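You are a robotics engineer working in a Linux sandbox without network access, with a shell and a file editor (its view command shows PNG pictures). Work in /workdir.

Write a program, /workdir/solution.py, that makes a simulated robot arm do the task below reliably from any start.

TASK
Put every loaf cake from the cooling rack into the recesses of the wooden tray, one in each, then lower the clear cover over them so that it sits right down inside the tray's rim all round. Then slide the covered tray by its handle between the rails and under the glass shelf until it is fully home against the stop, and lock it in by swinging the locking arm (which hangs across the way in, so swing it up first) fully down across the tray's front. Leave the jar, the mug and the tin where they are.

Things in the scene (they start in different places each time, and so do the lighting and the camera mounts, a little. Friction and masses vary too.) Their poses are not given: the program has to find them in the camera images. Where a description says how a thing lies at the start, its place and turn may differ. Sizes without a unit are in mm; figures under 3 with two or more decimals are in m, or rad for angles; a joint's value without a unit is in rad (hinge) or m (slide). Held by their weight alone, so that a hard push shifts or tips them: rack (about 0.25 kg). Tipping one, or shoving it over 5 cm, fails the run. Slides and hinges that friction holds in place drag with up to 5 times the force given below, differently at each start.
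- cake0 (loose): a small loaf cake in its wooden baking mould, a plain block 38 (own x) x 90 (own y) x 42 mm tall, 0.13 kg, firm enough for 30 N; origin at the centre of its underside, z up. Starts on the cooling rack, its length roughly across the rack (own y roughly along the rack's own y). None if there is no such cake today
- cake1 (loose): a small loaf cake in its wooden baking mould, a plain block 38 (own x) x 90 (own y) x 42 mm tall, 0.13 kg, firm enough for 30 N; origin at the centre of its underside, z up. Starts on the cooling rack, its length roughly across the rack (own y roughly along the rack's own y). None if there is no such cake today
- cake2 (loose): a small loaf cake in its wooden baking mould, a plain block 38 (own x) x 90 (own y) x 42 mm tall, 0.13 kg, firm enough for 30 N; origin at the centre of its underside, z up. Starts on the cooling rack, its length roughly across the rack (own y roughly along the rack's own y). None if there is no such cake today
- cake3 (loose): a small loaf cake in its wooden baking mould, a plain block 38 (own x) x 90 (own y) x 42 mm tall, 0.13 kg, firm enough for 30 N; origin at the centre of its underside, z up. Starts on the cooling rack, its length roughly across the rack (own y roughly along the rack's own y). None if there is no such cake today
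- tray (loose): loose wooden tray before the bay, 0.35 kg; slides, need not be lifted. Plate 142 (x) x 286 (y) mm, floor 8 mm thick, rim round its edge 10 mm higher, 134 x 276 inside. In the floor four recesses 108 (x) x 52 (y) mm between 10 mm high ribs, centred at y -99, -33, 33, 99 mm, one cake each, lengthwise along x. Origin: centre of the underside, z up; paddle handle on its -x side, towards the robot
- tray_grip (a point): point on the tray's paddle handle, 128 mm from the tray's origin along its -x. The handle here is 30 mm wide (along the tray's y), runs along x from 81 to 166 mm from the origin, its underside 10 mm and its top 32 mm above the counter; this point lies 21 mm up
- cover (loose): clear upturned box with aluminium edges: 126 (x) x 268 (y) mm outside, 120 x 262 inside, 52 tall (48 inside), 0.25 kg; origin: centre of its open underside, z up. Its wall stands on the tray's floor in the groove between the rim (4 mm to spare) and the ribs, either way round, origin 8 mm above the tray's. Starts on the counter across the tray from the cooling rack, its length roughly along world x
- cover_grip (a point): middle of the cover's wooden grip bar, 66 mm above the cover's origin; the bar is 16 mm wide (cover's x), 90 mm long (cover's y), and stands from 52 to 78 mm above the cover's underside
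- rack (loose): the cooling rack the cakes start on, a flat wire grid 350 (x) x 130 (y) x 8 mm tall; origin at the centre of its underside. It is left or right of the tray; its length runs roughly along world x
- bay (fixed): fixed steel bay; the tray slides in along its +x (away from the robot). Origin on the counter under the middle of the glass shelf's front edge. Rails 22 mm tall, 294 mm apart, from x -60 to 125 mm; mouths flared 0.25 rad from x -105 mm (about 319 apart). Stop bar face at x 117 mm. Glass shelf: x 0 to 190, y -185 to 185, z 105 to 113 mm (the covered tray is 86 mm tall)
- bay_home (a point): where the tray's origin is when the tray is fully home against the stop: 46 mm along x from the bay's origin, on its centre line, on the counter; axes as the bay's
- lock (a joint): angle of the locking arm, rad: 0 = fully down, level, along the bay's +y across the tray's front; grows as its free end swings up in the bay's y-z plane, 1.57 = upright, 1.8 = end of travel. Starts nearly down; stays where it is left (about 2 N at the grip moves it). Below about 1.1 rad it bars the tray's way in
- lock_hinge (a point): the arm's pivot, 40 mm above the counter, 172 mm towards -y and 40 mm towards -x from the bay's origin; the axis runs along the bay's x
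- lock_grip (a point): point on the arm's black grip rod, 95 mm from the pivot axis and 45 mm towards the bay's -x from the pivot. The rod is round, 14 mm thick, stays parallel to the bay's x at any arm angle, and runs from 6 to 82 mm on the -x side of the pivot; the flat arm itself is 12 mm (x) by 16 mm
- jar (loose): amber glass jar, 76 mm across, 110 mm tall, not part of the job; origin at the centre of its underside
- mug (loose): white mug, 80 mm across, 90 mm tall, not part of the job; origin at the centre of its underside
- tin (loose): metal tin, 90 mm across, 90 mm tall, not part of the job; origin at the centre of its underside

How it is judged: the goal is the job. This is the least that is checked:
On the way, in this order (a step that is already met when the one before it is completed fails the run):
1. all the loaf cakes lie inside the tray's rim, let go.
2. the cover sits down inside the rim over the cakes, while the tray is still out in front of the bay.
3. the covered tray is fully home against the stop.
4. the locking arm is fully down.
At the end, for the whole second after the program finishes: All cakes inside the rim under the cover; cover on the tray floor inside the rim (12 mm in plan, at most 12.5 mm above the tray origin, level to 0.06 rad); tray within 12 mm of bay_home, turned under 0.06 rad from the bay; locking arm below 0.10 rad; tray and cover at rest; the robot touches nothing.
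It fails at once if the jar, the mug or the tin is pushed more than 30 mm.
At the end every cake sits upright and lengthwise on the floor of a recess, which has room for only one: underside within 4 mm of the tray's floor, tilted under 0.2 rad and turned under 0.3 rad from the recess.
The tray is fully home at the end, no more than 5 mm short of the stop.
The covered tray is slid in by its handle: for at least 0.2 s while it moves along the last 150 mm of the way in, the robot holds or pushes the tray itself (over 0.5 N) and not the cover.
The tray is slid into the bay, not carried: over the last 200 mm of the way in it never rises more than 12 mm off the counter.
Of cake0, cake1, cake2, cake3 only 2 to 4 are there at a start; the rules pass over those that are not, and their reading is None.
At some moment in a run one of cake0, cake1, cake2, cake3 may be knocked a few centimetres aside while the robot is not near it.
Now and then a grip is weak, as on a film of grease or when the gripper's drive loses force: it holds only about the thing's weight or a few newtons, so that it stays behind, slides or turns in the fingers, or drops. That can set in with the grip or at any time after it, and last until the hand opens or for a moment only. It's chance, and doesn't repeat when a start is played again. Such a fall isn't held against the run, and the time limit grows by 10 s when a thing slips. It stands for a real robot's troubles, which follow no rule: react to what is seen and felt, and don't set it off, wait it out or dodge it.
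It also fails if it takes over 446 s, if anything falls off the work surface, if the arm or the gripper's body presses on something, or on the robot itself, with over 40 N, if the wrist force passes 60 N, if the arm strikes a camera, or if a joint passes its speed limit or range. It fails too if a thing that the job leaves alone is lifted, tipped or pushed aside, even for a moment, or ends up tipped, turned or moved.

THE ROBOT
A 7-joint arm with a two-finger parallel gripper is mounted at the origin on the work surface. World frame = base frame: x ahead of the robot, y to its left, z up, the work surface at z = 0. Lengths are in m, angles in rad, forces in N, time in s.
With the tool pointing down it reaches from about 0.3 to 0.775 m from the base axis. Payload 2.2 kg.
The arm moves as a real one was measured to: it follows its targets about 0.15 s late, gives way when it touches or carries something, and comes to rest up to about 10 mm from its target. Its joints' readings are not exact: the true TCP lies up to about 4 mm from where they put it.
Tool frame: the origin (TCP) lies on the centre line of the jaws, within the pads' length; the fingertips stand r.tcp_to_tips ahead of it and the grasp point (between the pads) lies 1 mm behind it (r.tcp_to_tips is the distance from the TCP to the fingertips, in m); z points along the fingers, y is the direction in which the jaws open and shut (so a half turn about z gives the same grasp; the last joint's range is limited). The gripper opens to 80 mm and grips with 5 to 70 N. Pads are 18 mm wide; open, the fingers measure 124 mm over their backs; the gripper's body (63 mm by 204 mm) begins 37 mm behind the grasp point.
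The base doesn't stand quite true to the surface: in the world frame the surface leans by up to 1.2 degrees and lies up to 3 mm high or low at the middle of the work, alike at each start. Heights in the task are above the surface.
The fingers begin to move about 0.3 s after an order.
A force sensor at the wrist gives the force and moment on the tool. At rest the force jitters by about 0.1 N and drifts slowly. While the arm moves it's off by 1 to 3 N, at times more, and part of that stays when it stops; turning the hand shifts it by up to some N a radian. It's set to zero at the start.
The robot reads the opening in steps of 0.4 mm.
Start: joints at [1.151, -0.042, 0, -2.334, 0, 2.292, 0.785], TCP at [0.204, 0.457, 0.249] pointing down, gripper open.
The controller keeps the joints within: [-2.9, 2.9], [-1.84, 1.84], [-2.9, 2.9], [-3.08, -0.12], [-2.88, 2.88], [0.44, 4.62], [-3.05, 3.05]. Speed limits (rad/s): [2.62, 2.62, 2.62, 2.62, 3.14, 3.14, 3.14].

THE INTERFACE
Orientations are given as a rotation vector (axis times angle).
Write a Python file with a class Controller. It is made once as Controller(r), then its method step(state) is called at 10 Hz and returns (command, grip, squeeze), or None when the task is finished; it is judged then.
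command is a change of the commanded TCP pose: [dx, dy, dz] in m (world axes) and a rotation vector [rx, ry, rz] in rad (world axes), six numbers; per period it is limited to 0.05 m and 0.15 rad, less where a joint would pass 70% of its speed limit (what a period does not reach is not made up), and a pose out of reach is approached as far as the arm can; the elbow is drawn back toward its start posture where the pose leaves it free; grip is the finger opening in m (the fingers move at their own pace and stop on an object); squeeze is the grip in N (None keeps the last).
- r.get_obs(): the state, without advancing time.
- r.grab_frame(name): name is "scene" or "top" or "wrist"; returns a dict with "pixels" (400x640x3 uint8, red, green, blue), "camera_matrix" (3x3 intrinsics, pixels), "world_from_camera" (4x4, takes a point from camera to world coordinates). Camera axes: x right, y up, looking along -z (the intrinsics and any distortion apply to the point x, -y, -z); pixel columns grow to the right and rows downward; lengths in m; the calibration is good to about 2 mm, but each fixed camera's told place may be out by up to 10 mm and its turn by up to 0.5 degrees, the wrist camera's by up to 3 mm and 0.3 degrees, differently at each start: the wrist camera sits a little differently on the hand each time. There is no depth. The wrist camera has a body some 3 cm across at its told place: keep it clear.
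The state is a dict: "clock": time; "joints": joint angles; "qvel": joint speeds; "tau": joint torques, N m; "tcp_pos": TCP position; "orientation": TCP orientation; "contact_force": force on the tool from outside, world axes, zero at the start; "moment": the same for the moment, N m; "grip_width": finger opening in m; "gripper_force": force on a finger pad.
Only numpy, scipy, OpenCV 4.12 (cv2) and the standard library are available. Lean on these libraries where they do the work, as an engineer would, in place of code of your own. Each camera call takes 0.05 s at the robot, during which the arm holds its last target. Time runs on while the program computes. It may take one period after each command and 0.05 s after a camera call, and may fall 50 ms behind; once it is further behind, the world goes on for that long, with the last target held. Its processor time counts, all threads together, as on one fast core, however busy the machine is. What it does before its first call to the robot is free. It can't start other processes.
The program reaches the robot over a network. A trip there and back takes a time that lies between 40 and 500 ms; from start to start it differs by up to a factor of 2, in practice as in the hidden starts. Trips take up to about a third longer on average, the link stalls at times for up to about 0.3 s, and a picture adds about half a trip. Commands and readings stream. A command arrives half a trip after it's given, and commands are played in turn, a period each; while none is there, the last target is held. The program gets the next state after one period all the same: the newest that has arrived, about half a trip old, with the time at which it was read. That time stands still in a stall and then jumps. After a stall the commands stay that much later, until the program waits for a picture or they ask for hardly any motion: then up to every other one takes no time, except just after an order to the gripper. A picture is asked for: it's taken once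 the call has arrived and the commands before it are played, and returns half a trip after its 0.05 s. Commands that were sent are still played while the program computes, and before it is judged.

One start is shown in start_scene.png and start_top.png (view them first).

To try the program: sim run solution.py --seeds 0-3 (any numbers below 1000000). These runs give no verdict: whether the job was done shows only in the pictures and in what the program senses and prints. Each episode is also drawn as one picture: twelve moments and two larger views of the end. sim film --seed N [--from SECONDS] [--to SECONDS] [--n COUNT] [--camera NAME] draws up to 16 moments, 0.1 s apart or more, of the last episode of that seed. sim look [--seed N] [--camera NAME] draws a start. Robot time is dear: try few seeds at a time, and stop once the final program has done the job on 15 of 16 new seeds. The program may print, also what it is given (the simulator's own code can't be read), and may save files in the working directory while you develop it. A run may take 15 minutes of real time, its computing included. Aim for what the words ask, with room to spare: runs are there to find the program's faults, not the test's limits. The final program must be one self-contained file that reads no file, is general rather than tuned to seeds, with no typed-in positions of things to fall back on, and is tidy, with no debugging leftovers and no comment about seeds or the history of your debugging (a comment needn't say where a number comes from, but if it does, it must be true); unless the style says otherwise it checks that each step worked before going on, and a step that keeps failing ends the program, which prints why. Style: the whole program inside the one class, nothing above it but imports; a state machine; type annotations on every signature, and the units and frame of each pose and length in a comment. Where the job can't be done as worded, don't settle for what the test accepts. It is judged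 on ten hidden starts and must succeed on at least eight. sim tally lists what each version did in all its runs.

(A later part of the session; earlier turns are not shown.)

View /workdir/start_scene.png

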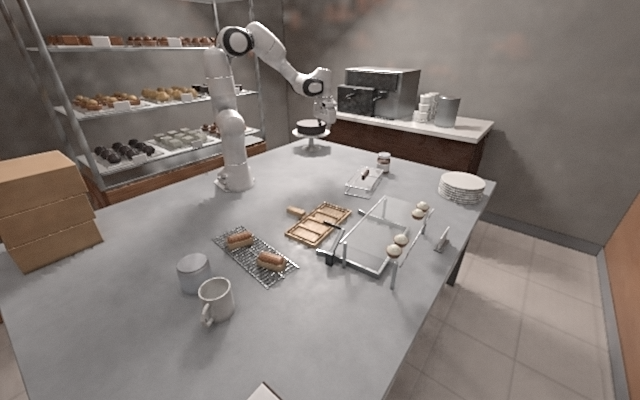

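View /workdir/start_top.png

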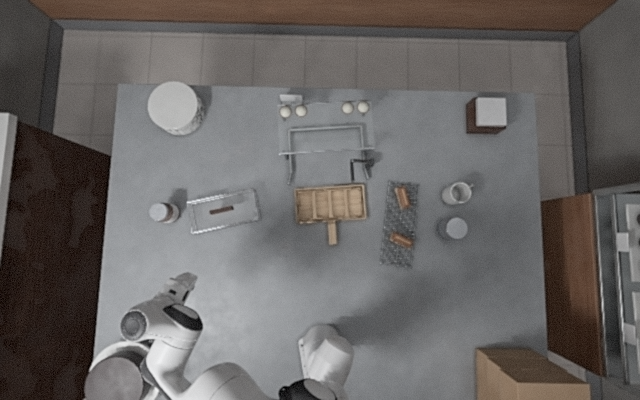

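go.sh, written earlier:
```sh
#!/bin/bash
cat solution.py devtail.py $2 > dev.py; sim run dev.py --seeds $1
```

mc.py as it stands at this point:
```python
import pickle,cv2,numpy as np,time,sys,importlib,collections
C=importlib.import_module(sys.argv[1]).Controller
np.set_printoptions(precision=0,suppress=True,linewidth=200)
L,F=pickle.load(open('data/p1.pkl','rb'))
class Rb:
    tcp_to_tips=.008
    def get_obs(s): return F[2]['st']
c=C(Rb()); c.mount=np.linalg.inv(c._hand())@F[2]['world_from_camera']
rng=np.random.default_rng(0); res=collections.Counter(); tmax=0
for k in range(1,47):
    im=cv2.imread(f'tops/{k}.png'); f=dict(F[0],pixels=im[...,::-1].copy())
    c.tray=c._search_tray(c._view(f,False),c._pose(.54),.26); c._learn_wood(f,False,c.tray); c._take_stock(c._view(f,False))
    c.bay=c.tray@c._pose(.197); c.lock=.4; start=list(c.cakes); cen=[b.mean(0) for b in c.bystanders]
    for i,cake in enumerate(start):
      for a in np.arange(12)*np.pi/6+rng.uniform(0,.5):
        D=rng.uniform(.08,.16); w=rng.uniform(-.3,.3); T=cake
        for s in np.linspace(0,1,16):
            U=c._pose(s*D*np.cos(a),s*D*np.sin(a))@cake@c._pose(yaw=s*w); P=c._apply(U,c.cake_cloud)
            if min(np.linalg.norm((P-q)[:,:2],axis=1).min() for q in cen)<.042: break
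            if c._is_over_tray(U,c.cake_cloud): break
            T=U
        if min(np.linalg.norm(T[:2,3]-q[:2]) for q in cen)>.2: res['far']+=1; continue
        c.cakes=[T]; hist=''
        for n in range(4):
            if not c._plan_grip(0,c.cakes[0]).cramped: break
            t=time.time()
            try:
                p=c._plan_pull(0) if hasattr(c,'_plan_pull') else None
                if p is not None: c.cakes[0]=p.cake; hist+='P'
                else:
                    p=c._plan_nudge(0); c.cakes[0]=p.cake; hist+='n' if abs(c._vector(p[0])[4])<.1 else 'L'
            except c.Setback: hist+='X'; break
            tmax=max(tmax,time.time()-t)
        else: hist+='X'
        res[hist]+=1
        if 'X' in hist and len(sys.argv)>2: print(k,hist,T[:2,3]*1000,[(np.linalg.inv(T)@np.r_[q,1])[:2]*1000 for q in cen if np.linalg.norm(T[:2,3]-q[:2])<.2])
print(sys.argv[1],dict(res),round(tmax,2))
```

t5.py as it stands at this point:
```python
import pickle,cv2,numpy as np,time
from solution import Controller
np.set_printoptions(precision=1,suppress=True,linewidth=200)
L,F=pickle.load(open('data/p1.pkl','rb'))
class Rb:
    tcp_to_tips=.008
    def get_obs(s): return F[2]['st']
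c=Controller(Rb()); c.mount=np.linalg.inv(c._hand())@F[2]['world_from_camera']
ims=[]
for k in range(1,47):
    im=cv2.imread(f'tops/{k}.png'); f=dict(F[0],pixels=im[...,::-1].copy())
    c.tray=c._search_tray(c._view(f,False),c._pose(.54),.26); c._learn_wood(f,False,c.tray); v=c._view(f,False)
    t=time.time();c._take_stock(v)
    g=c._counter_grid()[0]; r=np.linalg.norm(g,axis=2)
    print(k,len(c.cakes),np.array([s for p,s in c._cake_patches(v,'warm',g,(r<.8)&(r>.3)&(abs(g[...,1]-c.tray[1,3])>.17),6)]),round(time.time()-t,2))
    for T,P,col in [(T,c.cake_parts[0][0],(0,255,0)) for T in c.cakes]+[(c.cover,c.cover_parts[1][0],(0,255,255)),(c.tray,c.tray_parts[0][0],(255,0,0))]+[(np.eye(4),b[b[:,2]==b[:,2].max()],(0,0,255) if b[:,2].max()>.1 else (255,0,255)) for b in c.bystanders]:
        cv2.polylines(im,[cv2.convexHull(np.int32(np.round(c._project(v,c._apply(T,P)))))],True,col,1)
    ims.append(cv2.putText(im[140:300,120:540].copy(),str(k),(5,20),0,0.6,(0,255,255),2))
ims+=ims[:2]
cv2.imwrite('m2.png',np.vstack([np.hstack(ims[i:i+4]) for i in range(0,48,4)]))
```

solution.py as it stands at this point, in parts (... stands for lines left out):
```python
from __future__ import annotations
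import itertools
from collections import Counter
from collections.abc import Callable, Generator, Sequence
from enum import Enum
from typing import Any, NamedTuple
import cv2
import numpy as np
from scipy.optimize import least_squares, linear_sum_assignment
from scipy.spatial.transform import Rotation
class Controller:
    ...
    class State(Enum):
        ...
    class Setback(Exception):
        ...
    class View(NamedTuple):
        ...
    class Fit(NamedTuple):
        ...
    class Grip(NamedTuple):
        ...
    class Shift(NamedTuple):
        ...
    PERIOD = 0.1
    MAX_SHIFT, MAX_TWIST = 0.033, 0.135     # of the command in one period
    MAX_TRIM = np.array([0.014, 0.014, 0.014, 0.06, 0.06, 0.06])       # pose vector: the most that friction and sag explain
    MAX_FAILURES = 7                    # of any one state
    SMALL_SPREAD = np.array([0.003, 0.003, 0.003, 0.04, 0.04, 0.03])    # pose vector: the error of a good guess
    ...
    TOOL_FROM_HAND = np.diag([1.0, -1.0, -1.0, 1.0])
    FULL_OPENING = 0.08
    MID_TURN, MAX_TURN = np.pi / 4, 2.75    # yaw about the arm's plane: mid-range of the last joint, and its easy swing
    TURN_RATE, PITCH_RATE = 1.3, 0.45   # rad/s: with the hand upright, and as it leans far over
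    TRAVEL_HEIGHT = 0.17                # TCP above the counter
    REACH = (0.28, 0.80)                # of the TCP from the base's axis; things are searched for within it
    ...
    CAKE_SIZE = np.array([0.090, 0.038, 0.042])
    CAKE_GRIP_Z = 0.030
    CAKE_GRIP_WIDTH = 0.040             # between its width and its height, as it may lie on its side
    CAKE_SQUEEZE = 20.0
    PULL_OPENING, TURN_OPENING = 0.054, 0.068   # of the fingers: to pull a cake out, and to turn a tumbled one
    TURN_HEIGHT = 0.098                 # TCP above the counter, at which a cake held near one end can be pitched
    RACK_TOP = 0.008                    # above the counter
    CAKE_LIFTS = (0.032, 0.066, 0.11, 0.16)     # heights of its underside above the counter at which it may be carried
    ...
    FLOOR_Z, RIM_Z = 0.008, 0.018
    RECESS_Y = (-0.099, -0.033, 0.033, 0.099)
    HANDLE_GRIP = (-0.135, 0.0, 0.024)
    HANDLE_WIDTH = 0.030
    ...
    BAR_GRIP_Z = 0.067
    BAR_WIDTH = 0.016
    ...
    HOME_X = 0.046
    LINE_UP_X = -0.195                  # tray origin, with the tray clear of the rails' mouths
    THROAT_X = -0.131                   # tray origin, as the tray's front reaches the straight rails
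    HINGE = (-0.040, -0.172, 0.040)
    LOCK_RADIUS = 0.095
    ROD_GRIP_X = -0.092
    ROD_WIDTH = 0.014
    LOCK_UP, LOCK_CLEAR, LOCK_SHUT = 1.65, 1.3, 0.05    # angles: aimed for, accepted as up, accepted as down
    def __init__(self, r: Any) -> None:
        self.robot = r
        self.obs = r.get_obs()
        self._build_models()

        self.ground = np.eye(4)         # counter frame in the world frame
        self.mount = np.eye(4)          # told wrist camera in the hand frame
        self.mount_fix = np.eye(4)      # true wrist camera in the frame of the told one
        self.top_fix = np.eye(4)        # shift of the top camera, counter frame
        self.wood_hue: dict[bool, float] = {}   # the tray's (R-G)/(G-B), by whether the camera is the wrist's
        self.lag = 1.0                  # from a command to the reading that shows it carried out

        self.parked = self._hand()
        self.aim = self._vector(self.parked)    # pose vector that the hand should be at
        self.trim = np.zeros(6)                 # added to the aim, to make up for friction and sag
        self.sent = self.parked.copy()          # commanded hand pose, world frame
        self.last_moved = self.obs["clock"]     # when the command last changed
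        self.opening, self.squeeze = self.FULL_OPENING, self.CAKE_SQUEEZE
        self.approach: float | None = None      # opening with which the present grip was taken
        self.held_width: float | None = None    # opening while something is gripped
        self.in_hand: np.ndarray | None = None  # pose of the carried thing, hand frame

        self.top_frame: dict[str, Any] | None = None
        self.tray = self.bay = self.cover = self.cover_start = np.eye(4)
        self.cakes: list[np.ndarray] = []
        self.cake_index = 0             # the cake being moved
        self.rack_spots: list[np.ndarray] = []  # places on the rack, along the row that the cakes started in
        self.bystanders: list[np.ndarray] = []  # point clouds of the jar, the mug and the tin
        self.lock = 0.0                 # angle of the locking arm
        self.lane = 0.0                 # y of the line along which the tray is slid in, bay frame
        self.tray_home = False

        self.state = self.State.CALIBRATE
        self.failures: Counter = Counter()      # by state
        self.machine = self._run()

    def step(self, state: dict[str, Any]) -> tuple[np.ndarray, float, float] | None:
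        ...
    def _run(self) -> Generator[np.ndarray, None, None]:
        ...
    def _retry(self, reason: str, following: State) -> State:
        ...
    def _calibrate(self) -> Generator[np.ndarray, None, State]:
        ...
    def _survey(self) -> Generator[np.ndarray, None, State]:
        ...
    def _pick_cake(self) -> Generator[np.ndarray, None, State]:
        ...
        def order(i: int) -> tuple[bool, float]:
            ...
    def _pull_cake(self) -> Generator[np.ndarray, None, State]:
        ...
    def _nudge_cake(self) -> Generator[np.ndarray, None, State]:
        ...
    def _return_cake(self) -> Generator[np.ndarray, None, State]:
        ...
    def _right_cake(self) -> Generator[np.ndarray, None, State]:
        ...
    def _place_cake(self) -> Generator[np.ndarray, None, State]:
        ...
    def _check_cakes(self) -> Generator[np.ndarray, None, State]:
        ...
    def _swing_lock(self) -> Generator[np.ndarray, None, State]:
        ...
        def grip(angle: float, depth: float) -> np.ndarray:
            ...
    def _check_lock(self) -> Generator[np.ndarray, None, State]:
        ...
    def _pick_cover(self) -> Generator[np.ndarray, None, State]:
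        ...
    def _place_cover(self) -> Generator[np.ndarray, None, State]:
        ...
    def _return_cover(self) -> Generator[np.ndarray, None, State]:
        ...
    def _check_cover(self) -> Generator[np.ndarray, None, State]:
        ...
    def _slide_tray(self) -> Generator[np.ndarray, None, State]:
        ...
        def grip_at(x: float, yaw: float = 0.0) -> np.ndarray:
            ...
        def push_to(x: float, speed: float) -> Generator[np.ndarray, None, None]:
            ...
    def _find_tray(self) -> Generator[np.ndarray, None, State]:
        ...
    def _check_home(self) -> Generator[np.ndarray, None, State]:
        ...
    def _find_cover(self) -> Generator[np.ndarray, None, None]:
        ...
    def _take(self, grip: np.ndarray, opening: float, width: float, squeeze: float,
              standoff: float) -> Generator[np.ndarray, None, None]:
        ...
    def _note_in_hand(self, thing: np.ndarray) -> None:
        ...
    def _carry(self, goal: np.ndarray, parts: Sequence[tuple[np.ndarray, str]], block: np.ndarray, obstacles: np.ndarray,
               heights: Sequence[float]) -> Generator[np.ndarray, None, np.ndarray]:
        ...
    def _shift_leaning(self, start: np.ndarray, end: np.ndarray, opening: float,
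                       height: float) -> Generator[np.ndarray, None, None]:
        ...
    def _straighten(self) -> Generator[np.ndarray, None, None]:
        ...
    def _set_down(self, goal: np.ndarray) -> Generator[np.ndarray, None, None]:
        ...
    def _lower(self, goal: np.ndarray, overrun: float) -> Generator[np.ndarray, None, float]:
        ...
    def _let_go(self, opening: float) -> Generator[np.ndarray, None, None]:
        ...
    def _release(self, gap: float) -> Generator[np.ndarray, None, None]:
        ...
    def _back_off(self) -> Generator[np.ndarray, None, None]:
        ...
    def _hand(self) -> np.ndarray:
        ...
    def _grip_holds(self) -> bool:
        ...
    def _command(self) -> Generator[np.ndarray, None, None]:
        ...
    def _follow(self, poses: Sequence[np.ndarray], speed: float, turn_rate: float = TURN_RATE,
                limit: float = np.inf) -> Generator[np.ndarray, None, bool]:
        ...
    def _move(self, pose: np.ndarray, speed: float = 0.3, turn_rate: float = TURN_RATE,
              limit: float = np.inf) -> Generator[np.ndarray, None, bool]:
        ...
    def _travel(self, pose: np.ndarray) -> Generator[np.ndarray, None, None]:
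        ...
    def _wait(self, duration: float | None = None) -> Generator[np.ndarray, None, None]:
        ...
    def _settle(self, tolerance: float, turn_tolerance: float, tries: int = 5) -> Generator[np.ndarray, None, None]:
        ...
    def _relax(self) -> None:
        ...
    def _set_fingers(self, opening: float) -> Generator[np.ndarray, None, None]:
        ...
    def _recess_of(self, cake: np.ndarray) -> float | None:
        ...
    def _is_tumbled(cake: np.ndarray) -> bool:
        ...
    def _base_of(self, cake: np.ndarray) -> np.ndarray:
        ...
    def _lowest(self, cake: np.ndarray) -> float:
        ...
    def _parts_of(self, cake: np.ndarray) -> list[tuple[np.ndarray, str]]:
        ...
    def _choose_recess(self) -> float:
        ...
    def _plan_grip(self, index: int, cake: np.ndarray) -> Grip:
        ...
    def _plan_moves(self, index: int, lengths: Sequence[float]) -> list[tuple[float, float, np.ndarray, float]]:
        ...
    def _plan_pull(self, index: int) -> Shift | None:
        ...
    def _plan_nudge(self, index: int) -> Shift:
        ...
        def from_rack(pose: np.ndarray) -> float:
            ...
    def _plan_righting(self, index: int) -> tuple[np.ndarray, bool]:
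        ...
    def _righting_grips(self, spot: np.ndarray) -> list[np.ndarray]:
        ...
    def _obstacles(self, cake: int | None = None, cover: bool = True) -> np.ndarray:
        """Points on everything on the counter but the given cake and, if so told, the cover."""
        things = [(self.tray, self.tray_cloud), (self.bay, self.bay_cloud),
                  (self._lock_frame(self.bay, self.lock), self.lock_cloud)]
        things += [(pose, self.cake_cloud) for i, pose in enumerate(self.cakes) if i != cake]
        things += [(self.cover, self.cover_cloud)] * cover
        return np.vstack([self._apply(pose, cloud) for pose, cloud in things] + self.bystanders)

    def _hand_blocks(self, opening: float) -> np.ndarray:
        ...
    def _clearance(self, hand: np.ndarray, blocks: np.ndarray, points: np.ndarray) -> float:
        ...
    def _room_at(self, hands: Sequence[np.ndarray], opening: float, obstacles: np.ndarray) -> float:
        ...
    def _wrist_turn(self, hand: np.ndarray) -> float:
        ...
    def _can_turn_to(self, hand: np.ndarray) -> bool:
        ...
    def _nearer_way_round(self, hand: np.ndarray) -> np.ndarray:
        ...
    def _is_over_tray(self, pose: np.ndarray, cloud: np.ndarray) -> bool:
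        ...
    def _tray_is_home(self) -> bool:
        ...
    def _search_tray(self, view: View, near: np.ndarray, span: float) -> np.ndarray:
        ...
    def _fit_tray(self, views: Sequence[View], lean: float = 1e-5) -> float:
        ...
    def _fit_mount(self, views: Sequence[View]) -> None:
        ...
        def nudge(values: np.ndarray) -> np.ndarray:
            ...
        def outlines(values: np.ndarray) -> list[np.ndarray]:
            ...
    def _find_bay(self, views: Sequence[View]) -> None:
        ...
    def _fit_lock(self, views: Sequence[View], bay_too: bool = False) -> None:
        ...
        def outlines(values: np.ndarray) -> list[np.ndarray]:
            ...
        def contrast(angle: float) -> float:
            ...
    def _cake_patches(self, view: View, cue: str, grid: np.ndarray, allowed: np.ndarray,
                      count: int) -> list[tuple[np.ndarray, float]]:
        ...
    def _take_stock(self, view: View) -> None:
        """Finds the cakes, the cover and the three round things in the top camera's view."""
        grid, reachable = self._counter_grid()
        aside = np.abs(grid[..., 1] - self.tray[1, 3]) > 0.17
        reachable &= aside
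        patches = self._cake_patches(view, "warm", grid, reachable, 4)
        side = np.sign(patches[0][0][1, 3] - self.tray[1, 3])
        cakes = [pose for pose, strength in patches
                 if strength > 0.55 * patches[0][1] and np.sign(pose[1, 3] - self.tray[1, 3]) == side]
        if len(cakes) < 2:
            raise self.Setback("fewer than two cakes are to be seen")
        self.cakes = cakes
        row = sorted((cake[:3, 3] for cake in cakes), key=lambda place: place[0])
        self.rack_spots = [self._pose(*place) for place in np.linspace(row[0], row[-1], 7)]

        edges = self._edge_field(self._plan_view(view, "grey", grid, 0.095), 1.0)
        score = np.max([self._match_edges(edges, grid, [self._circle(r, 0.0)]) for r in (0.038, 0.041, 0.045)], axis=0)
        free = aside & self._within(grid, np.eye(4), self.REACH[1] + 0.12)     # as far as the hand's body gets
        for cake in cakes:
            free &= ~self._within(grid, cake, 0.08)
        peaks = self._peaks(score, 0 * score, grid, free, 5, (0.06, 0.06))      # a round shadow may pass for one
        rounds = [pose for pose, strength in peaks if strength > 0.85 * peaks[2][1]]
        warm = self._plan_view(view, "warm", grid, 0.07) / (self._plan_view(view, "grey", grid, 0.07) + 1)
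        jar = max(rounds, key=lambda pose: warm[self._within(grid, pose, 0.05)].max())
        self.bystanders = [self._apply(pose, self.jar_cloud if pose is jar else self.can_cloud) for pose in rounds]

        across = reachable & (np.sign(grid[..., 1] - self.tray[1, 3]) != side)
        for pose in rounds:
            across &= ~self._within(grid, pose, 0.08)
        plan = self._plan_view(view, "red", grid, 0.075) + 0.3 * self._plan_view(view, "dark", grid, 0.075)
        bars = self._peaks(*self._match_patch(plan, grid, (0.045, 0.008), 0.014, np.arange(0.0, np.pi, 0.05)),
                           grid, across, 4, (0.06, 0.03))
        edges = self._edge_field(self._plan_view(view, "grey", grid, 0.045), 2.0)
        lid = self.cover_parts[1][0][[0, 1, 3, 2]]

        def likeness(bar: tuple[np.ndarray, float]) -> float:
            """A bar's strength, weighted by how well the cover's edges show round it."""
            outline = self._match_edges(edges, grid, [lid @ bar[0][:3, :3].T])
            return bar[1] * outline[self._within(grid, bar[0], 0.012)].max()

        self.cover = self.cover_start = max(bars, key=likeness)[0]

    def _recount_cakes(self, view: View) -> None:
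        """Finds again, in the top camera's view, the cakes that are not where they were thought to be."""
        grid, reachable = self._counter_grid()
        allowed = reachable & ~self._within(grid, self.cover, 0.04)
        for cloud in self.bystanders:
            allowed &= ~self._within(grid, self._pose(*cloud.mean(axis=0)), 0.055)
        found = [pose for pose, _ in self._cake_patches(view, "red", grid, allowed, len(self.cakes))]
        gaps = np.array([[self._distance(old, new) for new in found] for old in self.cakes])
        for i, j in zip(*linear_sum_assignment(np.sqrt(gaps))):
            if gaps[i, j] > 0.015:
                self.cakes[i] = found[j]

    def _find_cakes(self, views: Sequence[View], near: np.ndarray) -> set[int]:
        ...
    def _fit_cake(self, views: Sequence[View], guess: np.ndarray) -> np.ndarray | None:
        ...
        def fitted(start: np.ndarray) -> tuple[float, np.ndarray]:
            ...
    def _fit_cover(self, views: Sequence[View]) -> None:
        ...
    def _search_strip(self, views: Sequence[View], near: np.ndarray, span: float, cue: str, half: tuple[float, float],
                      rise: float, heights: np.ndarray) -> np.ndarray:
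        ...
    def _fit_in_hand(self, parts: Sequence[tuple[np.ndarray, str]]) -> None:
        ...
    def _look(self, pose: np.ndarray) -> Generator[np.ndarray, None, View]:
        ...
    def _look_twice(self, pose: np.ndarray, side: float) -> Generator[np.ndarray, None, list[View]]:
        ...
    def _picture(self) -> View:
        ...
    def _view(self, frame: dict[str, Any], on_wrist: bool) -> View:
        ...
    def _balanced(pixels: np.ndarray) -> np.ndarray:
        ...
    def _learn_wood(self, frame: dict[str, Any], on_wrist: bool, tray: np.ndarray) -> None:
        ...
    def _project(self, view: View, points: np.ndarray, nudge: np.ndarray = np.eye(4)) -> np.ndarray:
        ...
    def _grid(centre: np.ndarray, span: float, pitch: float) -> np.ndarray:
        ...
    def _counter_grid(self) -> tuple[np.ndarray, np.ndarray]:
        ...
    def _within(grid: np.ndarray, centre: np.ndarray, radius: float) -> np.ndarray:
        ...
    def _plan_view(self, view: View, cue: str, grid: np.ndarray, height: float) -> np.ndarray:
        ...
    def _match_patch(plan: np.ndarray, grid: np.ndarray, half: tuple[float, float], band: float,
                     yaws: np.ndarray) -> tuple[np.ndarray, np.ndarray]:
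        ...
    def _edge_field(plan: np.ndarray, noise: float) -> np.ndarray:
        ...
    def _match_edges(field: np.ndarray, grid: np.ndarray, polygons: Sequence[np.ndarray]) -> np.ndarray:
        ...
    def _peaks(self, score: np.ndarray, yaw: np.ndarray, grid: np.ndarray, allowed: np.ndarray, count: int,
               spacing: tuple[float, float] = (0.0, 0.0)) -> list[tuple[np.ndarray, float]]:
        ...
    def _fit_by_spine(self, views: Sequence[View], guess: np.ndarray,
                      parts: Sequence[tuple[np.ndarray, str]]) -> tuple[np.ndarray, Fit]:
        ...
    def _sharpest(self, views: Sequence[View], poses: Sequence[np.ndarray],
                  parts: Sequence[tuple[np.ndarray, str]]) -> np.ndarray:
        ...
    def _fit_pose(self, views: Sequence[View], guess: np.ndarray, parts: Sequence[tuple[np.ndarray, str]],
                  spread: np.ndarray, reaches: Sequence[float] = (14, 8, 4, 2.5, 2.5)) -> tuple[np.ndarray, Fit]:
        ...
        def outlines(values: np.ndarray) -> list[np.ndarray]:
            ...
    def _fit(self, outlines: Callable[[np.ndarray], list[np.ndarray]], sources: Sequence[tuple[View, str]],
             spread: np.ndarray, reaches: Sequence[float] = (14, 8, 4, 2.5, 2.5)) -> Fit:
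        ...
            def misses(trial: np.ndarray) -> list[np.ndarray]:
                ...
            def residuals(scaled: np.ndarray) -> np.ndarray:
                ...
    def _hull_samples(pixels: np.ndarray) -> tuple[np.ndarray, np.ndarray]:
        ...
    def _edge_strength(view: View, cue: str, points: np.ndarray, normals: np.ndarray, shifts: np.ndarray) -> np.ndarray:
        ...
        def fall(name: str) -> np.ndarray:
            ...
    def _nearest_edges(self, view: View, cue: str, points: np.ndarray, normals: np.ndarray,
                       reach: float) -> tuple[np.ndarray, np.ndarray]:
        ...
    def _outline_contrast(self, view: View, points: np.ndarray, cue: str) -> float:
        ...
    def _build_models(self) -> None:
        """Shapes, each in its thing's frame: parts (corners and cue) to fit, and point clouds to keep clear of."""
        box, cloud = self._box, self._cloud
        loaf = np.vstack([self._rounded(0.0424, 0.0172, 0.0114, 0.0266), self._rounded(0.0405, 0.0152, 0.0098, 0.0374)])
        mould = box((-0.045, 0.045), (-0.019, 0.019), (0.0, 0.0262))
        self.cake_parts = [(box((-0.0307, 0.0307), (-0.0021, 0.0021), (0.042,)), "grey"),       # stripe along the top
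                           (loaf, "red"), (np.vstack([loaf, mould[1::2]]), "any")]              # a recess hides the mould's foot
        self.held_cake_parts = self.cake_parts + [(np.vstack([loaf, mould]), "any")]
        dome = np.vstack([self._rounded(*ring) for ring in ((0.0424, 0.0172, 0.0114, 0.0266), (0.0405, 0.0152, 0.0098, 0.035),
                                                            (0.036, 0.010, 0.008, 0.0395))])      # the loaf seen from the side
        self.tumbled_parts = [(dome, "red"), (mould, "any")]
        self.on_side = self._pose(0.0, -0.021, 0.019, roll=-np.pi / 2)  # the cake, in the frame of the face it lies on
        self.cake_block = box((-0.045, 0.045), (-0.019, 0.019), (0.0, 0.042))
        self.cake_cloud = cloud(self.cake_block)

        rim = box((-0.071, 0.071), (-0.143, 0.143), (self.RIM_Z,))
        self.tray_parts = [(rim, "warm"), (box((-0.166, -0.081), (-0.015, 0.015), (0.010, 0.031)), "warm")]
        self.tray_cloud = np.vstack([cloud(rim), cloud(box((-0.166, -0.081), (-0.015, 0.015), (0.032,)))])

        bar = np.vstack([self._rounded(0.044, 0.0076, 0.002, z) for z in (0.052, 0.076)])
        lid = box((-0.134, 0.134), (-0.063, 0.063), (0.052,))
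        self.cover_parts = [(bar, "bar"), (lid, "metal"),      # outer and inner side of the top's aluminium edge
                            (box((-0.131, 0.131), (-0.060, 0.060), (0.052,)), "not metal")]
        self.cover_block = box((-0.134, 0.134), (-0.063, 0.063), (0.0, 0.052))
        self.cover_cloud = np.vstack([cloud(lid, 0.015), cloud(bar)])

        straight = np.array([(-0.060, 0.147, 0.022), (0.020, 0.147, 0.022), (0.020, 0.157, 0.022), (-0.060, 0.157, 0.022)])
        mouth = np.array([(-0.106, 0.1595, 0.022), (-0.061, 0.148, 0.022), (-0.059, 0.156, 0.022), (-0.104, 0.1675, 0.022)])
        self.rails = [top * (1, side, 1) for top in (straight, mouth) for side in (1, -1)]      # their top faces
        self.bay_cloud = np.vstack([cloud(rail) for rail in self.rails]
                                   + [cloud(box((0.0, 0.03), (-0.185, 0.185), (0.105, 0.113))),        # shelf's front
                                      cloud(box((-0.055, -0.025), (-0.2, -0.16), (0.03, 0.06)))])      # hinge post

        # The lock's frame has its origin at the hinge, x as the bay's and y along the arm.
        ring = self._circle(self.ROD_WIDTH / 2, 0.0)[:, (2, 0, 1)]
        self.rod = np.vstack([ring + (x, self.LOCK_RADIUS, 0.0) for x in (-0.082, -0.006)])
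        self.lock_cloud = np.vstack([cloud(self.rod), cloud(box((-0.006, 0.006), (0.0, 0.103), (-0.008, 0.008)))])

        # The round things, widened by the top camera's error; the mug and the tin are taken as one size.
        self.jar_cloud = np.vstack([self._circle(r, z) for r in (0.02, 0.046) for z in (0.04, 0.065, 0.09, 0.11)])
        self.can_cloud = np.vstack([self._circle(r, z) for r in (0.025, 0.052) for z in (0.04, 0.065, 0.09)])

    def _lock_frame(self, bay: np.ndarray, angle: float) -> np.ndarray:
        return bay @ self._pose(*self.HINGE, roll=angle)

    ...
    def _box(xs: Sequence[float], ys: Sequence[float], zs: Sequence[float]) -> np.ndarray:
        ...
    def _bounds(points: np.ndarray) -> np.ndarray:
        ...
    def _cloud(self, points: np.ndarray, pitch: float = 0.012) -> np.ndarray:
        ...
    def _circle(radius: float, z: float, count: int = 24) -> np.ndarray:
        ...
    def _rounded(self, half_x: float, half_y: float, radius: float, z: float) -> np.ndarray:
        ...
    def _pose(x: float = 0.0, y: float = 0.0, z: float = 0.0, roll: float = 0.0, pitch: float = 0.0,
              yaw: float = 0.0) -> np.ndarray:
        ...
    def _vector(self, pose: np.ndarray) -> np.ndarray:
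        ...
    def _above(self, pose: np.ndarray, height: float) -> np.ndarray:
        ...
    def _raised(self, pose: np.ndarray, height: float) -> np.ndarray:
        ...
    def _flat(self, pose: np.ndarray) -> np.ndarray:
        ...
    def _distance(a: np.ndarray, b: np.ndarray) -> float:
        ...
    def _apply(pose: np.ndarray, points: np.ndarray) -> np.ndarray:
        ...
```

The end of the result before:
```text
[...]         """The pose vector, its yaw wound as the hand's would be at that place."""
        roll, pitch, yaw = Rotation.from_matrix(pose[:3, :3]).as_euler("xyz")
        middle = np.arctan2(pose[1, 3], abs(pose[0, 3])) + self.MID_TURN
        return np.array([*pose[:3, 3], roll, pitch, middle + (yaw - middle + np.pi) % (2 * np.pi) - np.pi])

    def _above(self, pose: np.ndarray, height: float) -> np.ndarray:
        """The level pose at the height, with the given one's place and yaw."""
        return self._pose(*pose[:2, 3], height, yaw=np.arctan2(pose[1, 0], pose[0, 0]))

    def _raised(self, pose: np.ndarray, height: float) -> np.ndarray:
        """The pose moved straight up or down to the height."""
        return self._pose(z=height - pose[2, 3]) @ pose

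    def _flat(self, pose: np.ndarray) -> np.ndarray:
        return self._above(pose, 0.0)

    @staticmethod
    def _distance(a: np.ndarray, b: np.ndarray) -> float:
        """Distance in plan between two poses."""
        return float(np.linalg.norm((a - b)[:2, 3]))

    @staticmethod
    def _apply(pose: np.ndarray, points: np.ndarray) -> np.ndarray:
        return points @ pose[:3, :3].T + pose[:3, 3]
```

```bash
cd /workdir && cp solution.py sol_v21.py && cat > e12.py <<'EOF'
s=open('solution.py').read()
def rep(a,b):
    global s
    assert s.count(a)==1,(s.count(a),a)
    s=s.replace(a,b)
rep("""        self.bystanders: list[np.ndarray] = []  # point clouds of the jar, the mug and the tin
""","""        self.bystanders: list[tuple[np.ndarray, np.ndarray]] = []   # the jar, the mug and the tin: pose and point cloud
""")
rep("""        return np.vstack([self._apply(pose, cloud) for pose, cloud in things] + self.bystanders)
""","""        return np.vstack([self._apply(pose, cloud) for pose, cloud in things + self.bystanders])
""")
rep("""        self.bystanders = [self._apply(pose, self.jar_cloud if pose is jar else self.can_cloud) for pose in rounds]
""","""        cans = sorted((self._find_handle(view, pose) for pose in rounds if pose is not jar), key=lambda can: -can[1])
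        self.bystanders = [(jar, self.jar_cloud), (cans[0][0], self.mug_cloud)] + [(pose, self.can_cloud) for pose, _ in cans[1:]]
""")
rep("""    def _recount_cakes(self""",'''    def _find_handle(self, view: View, centre: np.ndarray) -> tuple[np.ndarray, float]:
        """A round thing's pose, its x along the thin bright bar that stands out from it most clearly, and how clearly."""
        poses = [centre @ self._pose(yaw=yaw) for yaw in np.arange(0.0, 2 * np.pi, 0.05)]
        lines = [self._box(np.linspace(0.05, 0.066, 6), (y,), (0.0,)) for y in (0.0, -0.011, 0.011)]    # the thing's frame
        bar, *sides = (self._plan_view(view, "grey", np.array([self._apply(pose, line)[:, :2] for pose in poses]), 0.072)
                       for line in lines)
        strength = np.nan_to_num((bar - np.maximum(*sides)).mean(axis=1))
        return poses[strength.argmax()], float(strength.max())

    def _recount_cakes(self''')
rep("""        for cloud in self.bystanders:
            allowed &= ~self._within(grid, self._pose(*cloud.mean(axis=0)), 0.055)
""","""        for pose, _ in self.bystanders:
            allowed &= ~self._within(grid, pose, 0.055)
""")
rep("""        # The round things, widened by the top camera's error; the mug and the tin are taken as one size.
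""","""        # The round things, widened by the top camera's error; the mug is taken as the tin with a handle along its x.
""")
rep("""for z in (0.04, 0.065, 0.09)])

""","""for z in (0.04, 0.065, 0.09)])
        self.mug_cloud = np.vstack([self.can_cloud, cloud(box((0.055, 0.078), (-0.011, 0.011), (0.03, 0.078)))])

""")
open('solution.py','w').write(s)
for f in ('t5.py','mc.py'):
    t=open(f).read()
    t=t.replace("cen=[b.mean(0) for b in c.bystanders]","cen=[b[:3,3]+(0,0,.065) for b,_ in c.bystanders]")
    t=t.replace("[(np.eye(4),b[b[:,2]==b[:,2].max()],(0,0,255) if b[:,2].max()>.1 else (255,0,255)) for b in c.bystanders]","[(T,b[b[:,2]>=min(b[:,2].max(),.1)-.013],(0,0,255) if b[:,2].max()>.1 else (255,0,255)) for T,b in c.bystanders]")
    open(f,'w').write(t)
EOF
python3 e12.py && grep -n bystanders *.py | grep -v "^sol_\|^e[0-9]" | cut -c1-120; OMP_NUM_THREADS=1 python3 t5.py | tail -3; OMP_NUM_THREADS=1 python3 mc.py solution v; cat go.sh; cat injf.sh
```

View /workdir/m2.png

```text
dev.py:150:        self.bystanders: list[np.ndarray] = []  # point clouds of the jar, the mug and the tin
dev.py:840:        return np.vstack([self._apply(pose, cloud) for pose, cloud in things] + self.bystanders)
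dev.py:1002:        self.bystanders = [self._apply(pose, self.jar_cloud if pose is jar else self.can_cloud) for pose in 
dev.py:1024:        for cloud in self.bystanders:
dev.py:1479:        frame['ctx']={k:getattr(s,k) for k in 'ground mount mount_fix top_fix wood_hue tray bay cover lock i
devtail.py:38:        frame['ctx']={k:getattr(s,k) for k in 'ground mount mount_fix top_fix wood_hue tray bay cover lock
mc.py:13:    c.bay=c.tray@c._pose(.197); c.lock=.4; start=list(c.cakes); cen=[b[:3,3]+(0,0,.065) for b,_ in c.bystanders
solution.py:150:        self.bystanders: list[tuple[np.ndarray, np.ndarray]] = []   # the jar, the mug and the tin: pose
solution.py:855:        return np.vstack([self._apply(pose, cloud) for pose, cloud in things + self.bystanders])
solution.py:1018:        self.bystanders = [(jar, self.jar_cloud), (cans[0][0], self.mug_cloud)] + [(pose, self.can_clou
solution.py:1049:        for pose, _ in self.bystanders:
t18.py:12:    cen=[b[:48].mean(0) for b in c.bystanders if b[:,2].max()<.1]; q=max([q for q in cen if q[0]>.5] or cen,ke
t5.py:16:    for T,P,col in [(T,c.cake_parts[0][0],(0,255,0)) for T in c.cakes]+[(c.cover,c.cover_parts[1][0],(0,255,255
44 2 [35.2 34.8  9.4  4.6  4.4  3.6] 0.8
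45 3 [32.  27.  24.7  7.4  4.3  3.9] 0.81
46 3 [34.1 33.1 32.3  6.5  5.9  4.4] 0.82
8 LX [ 524. -484.] [array([  3., -68.]), array([-59., 142.])]
25 nnnnX [ 558. -439.] [array([  6., -93.]), array([-72., 173.]), array([-99.,  99.])]
34 X [ 608. -487.] [array([-12.,  62.])]
43 X [ 597. -431.] [array([  0., -65.])]
solution {'far': 1178, '': 502, 'P': 30, 'LX': 1, 'nnnnX': 1, 'L': 1, 'X': 2, 'LP': 1} 0.5
#!/bin/bash
cat solution.py devtail.py $2 > dev.py; sim run dev.py --seeds $1
inj () 
{ 
    sed "s/__PLAN__/$2/" inj.py > inj_now.py;
    ./go.sh $1 inj_now.py
}
```

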